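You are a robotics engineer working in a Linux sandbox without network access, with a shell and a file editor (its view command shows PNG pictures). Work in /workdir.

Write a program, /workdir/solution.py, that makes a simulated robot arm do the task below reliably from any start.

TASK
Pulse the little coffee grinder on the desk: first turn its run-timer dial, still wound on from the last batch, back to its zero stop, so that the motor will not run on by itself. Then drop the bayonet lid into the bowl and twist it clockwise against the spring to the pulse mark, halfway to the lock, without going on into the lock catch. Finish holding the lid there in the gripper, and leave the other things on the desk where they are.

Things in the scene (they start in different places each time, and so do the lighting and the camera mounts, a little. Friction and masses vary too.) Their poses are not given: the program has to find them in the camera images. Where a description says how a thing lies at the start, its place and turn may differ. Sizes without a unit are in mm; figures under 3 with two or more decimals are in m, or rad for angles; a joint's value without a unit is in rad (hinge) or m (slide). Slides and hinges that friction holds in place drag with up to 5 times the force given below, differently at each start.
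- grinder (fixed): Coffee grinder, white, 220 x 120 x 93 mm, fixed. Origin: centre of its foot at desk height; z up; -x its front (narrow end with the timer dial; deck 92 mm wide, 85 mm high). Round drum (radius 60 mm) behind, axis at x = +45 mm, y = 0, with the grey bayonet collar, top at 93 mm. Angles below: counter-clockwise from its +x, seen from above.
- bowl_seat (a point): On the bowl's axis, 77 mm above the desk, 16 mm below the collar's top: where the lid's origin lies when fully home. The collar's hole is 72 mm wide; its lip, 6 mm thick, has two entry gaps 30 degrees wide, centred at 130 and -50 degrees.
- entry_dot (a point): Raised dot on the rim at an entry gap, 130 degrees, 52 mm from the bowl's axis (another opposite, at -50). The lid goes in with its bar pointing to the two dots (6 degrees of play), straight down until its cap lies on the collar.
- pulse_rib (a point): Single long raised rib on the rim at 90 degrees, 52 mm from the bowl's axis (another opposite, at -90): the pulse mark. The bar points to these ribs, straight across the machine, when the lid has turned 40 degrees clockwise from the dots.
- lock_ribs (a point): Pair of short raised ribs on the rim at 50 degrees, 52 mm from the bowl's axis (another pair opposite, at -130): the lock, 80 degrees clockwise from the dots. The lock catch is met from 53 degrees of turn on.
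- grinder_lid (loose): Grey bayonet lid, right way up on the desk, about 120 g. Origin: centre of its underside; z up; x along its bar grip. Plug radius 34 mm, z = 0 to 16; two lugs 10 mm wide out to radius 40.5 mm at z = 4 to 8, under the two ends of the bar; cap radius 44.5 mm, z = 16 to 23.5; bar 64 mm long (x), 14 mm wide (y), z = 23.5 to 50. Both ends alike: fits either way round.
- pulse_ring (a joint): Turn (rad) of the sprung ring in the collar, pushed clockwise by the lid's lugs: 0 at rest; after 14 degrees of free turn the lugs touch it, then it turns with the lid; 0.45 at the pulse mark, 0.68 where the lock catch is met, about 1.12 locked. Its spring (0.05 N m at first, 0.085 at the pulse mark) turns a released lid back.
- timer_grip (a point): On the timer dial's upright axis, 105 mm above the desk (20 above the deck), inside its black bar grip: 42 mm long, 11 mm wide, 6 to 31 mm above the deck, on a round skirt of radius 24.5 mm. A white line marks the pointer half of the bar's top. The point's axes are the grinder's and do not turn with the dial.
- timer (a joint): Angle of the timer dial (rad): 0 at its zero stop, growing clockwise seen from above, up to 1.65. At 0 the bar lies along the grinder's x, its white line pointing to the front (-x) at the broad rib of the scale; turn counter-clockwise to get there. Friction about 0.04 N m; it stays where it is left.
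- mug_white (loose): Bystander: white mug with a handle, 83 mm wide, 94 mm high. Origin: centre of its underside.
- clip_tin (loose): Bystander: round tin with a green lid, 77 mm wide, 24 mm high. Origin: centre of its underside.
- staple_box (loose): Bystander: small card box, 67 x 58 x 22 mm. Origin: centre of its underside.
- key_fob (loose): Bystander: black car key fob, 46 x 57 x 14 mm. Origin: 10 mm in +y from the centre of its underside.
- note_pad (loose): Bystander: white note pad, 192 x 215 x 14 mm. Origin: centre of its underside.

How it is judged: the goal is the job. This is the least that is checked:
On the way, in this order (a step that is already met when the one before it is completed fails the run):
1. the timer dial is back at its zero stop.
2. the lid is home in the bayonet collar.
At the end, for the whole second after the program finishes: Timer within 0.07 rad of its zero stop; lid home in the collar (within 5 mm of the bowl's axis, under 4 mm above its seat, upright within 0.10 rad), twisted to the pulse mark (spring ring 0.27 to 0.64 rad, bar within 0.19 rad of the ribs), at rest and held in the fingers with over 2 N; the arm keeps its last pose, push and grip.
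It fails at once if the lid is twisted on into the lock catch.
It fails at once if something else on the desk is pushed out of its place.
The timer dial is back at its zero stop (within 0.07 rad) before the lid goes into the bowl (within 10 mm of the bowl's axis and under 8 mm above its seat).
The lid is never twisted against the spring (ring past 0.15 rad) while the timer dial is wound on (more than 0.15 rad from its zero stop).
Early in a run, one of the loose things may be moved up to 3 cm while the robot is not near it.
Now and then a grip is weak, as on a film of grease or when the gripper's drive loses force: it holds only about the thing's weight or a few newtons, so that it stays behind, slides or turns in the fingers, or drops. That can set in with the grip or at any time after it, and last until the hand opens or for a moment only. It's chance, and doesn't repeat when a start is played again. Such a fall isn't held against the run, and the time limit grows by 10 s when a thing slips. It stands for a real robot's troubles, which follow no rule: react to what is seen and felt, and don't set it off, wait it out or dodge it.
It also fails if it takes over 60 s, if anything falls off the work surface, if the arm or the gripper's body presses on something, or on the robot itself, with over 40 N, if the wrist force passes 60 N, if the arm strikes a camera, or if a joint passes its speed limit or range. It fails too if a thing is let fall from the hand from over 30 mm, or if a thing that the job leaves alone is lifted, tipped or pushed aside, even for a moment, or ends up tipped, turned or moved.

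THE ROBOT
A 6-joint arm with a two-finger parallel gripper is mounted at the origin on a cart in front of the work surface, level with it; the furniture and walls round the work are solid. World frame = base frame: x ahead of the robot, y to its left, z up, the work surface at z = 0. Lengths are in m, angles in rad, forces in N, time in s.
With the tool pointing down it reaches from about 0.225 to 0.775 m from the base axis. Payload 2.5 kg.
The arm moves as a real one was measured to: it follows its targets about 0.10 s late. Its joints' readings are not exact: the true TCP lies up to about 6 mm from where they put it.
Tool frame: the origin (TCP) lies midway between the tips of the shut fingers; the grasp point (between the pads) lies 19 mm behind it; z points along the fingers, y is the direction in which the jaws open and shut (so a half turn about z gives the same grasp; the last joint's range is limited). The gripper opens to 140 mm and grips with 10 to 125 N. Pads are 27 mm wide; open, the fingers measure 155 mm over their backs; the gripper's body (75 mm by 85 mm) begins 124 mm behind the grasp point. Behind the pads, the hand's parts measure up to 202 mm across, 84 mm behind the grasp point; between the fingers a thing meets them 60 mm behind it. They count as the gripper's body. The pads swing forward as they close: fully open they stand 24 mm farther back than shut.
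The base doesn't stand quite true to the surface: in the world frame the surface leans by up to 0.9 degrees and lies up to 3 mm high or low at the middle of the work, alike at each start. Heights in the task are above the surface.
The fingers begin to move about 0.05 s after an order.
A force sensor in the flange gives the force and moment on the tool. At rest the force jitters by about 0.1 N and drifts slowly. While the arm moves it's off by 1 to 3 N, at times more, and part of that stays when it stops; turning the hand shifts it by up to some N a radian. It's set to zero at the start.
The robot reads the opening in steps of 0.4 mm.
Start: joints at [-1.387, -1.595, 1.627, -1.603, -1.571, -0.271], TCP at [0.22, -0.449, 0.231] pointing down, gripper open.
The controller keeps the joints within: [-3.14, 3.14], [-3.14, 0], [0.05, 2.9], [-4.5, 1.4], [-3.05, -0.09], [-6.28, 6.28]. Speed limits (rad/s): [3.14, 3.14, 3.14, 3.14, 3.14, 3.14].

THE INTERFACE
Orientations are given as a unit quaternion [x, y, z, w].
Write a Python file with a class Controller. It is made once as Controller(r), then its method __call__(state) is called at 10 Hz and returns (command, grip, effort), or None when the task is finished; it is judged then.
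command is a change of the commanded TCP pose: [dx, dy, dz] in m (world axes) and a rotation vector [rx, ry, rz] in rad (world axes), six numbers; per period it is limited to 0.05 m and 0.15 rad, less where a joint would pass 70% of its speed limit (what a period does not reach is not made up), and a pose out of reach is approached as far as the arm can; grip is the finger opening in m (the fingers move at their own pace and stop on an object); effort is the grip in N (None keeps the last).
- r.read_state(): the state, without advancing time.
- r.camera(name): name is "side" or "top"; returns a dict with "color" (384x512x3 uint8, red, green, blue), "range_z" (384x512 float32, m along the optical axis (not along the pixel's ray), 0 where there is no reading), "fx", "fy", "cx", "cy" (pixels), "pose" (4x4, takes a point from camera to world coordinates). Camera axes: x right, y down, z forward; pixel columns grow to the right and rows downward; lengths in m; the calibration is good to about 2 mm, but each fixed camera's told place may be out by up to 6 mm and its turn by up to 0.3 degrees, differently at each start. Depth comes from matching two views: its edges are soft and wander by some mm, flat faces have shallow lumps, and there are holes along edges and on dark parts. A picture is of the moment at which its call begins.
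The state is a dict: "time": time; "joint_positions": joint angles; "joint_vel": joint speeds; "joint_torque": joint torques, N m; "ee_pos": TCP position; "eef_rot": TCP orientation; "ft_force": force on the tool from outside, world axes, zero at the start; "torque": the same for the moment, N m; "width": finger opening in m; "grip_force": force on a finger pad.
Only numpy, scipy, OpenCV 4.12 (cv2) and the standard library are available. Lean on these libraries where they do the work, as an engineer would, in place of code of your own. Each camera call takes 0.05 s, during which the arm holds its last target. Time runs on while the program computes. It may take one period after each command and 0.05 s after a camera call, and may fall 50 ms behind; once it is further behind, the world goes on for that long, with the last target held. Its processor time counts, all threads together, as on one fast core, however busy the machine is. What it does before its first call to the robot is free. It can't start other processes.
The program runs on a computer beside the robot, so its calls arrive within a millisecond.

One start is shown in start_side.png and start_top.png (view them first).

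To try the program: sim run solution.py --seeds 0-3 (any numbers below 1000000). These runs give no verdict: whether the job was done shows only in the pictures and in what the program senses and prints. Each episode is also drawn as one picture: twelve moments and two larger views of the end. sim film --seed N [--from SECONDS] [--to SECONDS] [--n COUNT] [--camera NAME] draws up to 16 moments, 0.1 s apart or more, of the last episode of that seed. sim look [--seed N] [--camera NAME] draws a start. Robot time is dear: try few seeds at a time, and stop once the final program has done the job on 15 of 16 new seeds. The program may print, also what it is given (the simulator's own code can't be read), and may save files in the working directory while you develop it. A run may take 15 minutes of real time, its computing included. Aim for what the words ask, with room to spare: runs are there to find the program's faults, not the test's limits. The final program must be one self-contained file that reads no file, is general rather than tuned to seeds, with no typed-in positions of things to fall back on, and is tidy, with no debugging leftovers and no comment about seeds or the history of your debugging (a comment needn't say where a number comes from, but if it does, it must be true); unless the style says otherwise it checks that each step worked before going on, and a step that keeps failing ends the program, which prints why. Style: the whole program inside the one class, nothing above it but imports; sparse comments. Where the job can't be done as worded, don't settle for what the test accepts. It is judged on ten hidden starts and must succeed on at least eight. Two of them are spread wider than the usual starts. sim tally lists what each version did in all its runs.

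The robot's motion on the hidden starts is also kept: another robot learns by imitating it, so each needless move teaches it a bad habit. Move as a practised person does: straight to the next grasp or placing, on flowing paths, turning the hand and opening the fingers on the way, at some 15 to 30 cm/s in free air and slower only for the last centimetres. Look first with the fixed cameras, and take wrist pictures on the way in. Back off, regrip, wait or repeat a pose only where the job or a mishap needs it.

View /workdir/start_side.png

View /workdir/start_top.png

```bash
cd /workdir; ls -la; sim --help; sim run --help; sim look --help; sim film --help; nproc; python3 -c "import matplotlib; print(1)"
```

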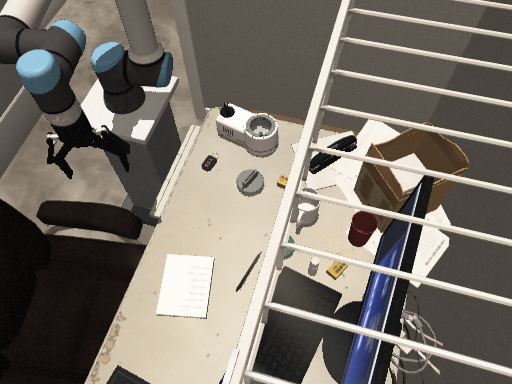

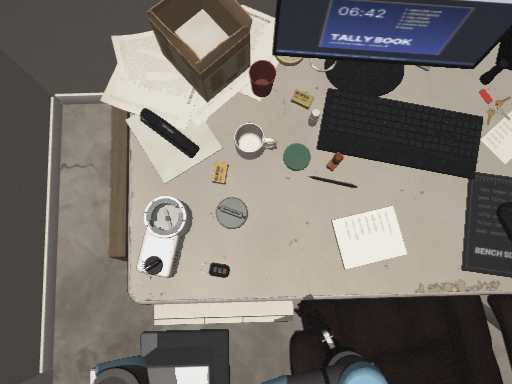

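```text
total 620
drwxr-xr-x  3 agent agent   4096 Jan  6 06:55 .
drwxr-xr-x 23 root  root    4096 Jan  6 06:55 ..
drwxr-xr-x  2 agent agent   4096 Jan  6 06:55 pics
-rw-r--r--  1 agent agent 329156 Jan  1  1970 start_side.png
-rw-r--r--  1 agent agent 287523 Jan  1  1970 start_top.png
usage: sim [-h] {run,look,film,tally} ...

positional arguments:
  {run,look,film,tally}

options:
  -h, --help            show this help message and exit
usage: sim run [-h] [--seeds SEEDS] [--film] program

positional arguments:
  program

options:
  -h, --help     show this help message and exit
  --seeds SEEDS
  --film
usage: sim look [-h] [--seed SEED] [--camera CAMERA]

options:
  -h, --help       show this help message and exit
  --seed SEED
  --camera CAMERA
usage: sim film [-h] [--seed SEED] [--from START] [--to STOP] [--n N]
                [--camera CAMERA]

options:
  -h, --help       show this help message and exit
  --seed SEED
  --from START
  --to STOP
  --n N
  --camera CAMERA
4
Traceback (most recent call last):
  File "<string>", line 1, in <module>
    import matplotlib; print(1)
    ^^^^^^^^^^^^^^^^^
ModuleNotFoundError: No module named 'matplotlib'
```

```bash
cd /workdir; mkdir -p data; cat > grab.py <<'E'
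import numpy as np, pickle, os, time
class Controller:
    def __init__(s,r): s.r=r
    def __call__(s,st):
        d={'st':st}
        for n in ('top','side'):
            d[n]=[s.r.camera(n) for _ in range(3)]
        k=len(os.listdir('/workdir/data'))
        pickle.dump(d,open('/workdir/data/g%02d_%d.pkl'%(k,os.getpid()),'wb'))
        print(k,st); 
        for n in ('top','side'): print({a:b for a,b in d[n][0].items() if a not in('color','range_z')})
        return None
E
sim run grab.py --seeds 0-1; ls data pics; sim tally
```

```text
seed 0: ran (1.68 s, 0.08 s of it while the program computed)
  peaks (forces smoothed over 0.04 s; joint_speed as a share of its limit): {'wrist_N': 0.02, 'joint_speed': 0.0}
  printed:
    1 {'time': 0.0, 'joint_positions': array([-1.387308, -1.5945  ,  1.627212, -1.6035  , -1.5708  , -0.27132 ]), 'joint_vel': array([ 0.00129101, -0.00077266, -0.00203397, -0.00193748, -0.00222005,
           -0.00013642]), 'joint_torque': array([-1.98781454e-01, -2.19690950e+01, -2.37501342e+01, -2.70979558e+00,
           -1.74949719e-02,  1.29891923e-02]), 'ee_pos': array([ 0.21964313, -0.44917839,  0.23119296]), 'eef_rot': array([ 8.48318965e-01, -5.29485537e-01, -4.16631899e-06, -1.82996538e-06]), 'ft_force': array([0., 0., 0.]), 'torque': array([-6.57360591e-05, -9.24927352e-04,  5.59498174e-04]), 'grip_force': 0.0, 'width': 0.13986}
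    {'fx': 489.0862437861778, 'fy': 489.0862437861778, 'cx': 250.68796296158698, 'cy': 191.57420131454685, 'pose': array([[ 2.60020861e-03, -9.85000865e-01,  1.72529806e-01,
             3.84789741e-01],
           [-9.99957067e-01, -1.02662891e-03,  9.20922965e-03,
            -2.91721887e-01],
           [-8.89397509e-03, -1.72546345e-01, -9.84961246e-01,
             1.38428421e+00],
           [ 0.00000000e+00,  0.00000000e+00,  0.00000000e+00,
             1.00000000e+00]])}
    {'fx': 430.7313488067248, 'fy': 430.7313488067248, 'cx': 261.5103945056922, 'cy': 192.62872297318478, 'pose': array([[ 0.95178857,  0.25666275, -0.16799626,  0.80886957],
           [ 0.30661762, -0.81238562,  0.49599924, -0.95405049],
           [-0.00917322, -0.52359702, -0.85191667,  1.20290191],
           [ 0.        ,  0.        ,  0.        ,  1.        ]])}
seed 1: ran (1.68 s, 0.08 s of it while the program computed)
  peaks (forces smoothed over 0.04 s; joint_speed as a share of its limit): {'wrist_N': 0.02, 'joint_speed': 0.0}
  printed:
    0 {'time': 0.0, 'joint_positions': array([-1.387296, -1.5945  ,  1.6272  , -1.603512, -1.5708  , -0.271296]), 'joint_vel': array([-0.00051906,  0.00050331, -0.00164791, -0.00095704,  0.0028168 ,
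            0.00214747]), 'joint_torque': array([-1.91757889e-01, -2.20115665e+01, -2.37341039e+01, -2.70498564e+00,
            1.82955505e-02,  3.01950048e-02]), 'ee_pos': array([ 0.21965006, -0.44918402,  0.23120006]), 'eef_rot': array([ 8.48315788e-01, -5.29490626e-01,  3.93838923e-06,  7.01958252e-06]), 'ft_force': array([0., 0., 0.]), 'torque': array([0.01072043, 0.00714654, 0.00403958]), 'grip_force': 0.0, 'width': 0.13986}
    {'fx': 489.0862437861778, 'fy': 489.0862437861778, 'cx': 250.68796296158698, 'cy': 191.57420131454685, 'pose': array([[-0.01911113, -0.98875958,  0.14828776,  0.38456577],
           [-0.99979056,  0.01998533,  0.00440739, -0.30236178],
           [-0.00732143, -0.14817247, -0.98893443,  1.37968145],
           [ 0.        ,  0.        ,  0.        ,  1.        ]])}
    {'fx': 430.7313488067248, 'fy': 430.7313488067248, 'cx': 261.5103945056922, 'cy': 192.62872297318478, 'pose': array([[ 0.9394982 ,  0.29409761, -0.17564088,  0.82645289],
           [ 0.34254171, -0.81088477,  0.47447978, -0.94931812],
           [-0.00288115, -0.50593723, -0.86256549,  1.22615796],
           [ 0.        ,  0.        ,  0.        ,  1.        ]])}
2 run
data:
g00_878.pkl
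g01_877.pkl

pics:
version 1, grab.py: 2 runs, on seeds 0-1; peak wrist force 0 N, highest fall 0 mm, largest shift of a thing to be left alone 0 mm
The program as it stands hasn't run.
```

```bash
cd /workdir; mv data/g01_877.pkl data/s0.pkl; mv data/g00_878.pkl data/s1.pkl; cat > grab.py <<'E'
import numpy as np, pickle, os, time
class Controller:
    def __init__(s,r): s.r=r
    def __call__(s,st):
        d={'st':st}
        for n in ('top','side'):
            d[n]=[s.r.camera(n) for _ in range(2)]
        f='/workdir/data/g%d.pkl'%os.getpid()
        pickle.dump(d,open(f,'wb'))
        print('FILE',f)
        return None
E
sim run grab.py --seeds 2-11 > o.txt; awk '/^seed/{s=$2;sub(":","",s)} /FILE/{print "mv "$2" data/s"s".pkl"}' o.txt | sh; ls data pics
cat > v.py <<'E'
import pickle,cv2,numpy as np
for n in ('top','side'):
    ims=[pickle.load(open(f'data/s{i}.pkl','rb'))[n][0]['color'][...,::-1] for i in range(12)]
    cv2.imwrite(f'pics/all_{n}.png',np.vstack([np.hstack(ims[i*4:i*4+4]) for i in range(3)]))
E
python3 v.py
```

View /workdir/pics/all_top.png

View /workdir/pics/all_side.png

```text
data:
s0.pkl
s1.pkl
s10.pkl
s11.pkl
s2.pkl
s3.pkl
s4.pkl
s5.pkl
s6.pkl
s7.pkl
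s8.pkl
s9.pkl

pics:
```

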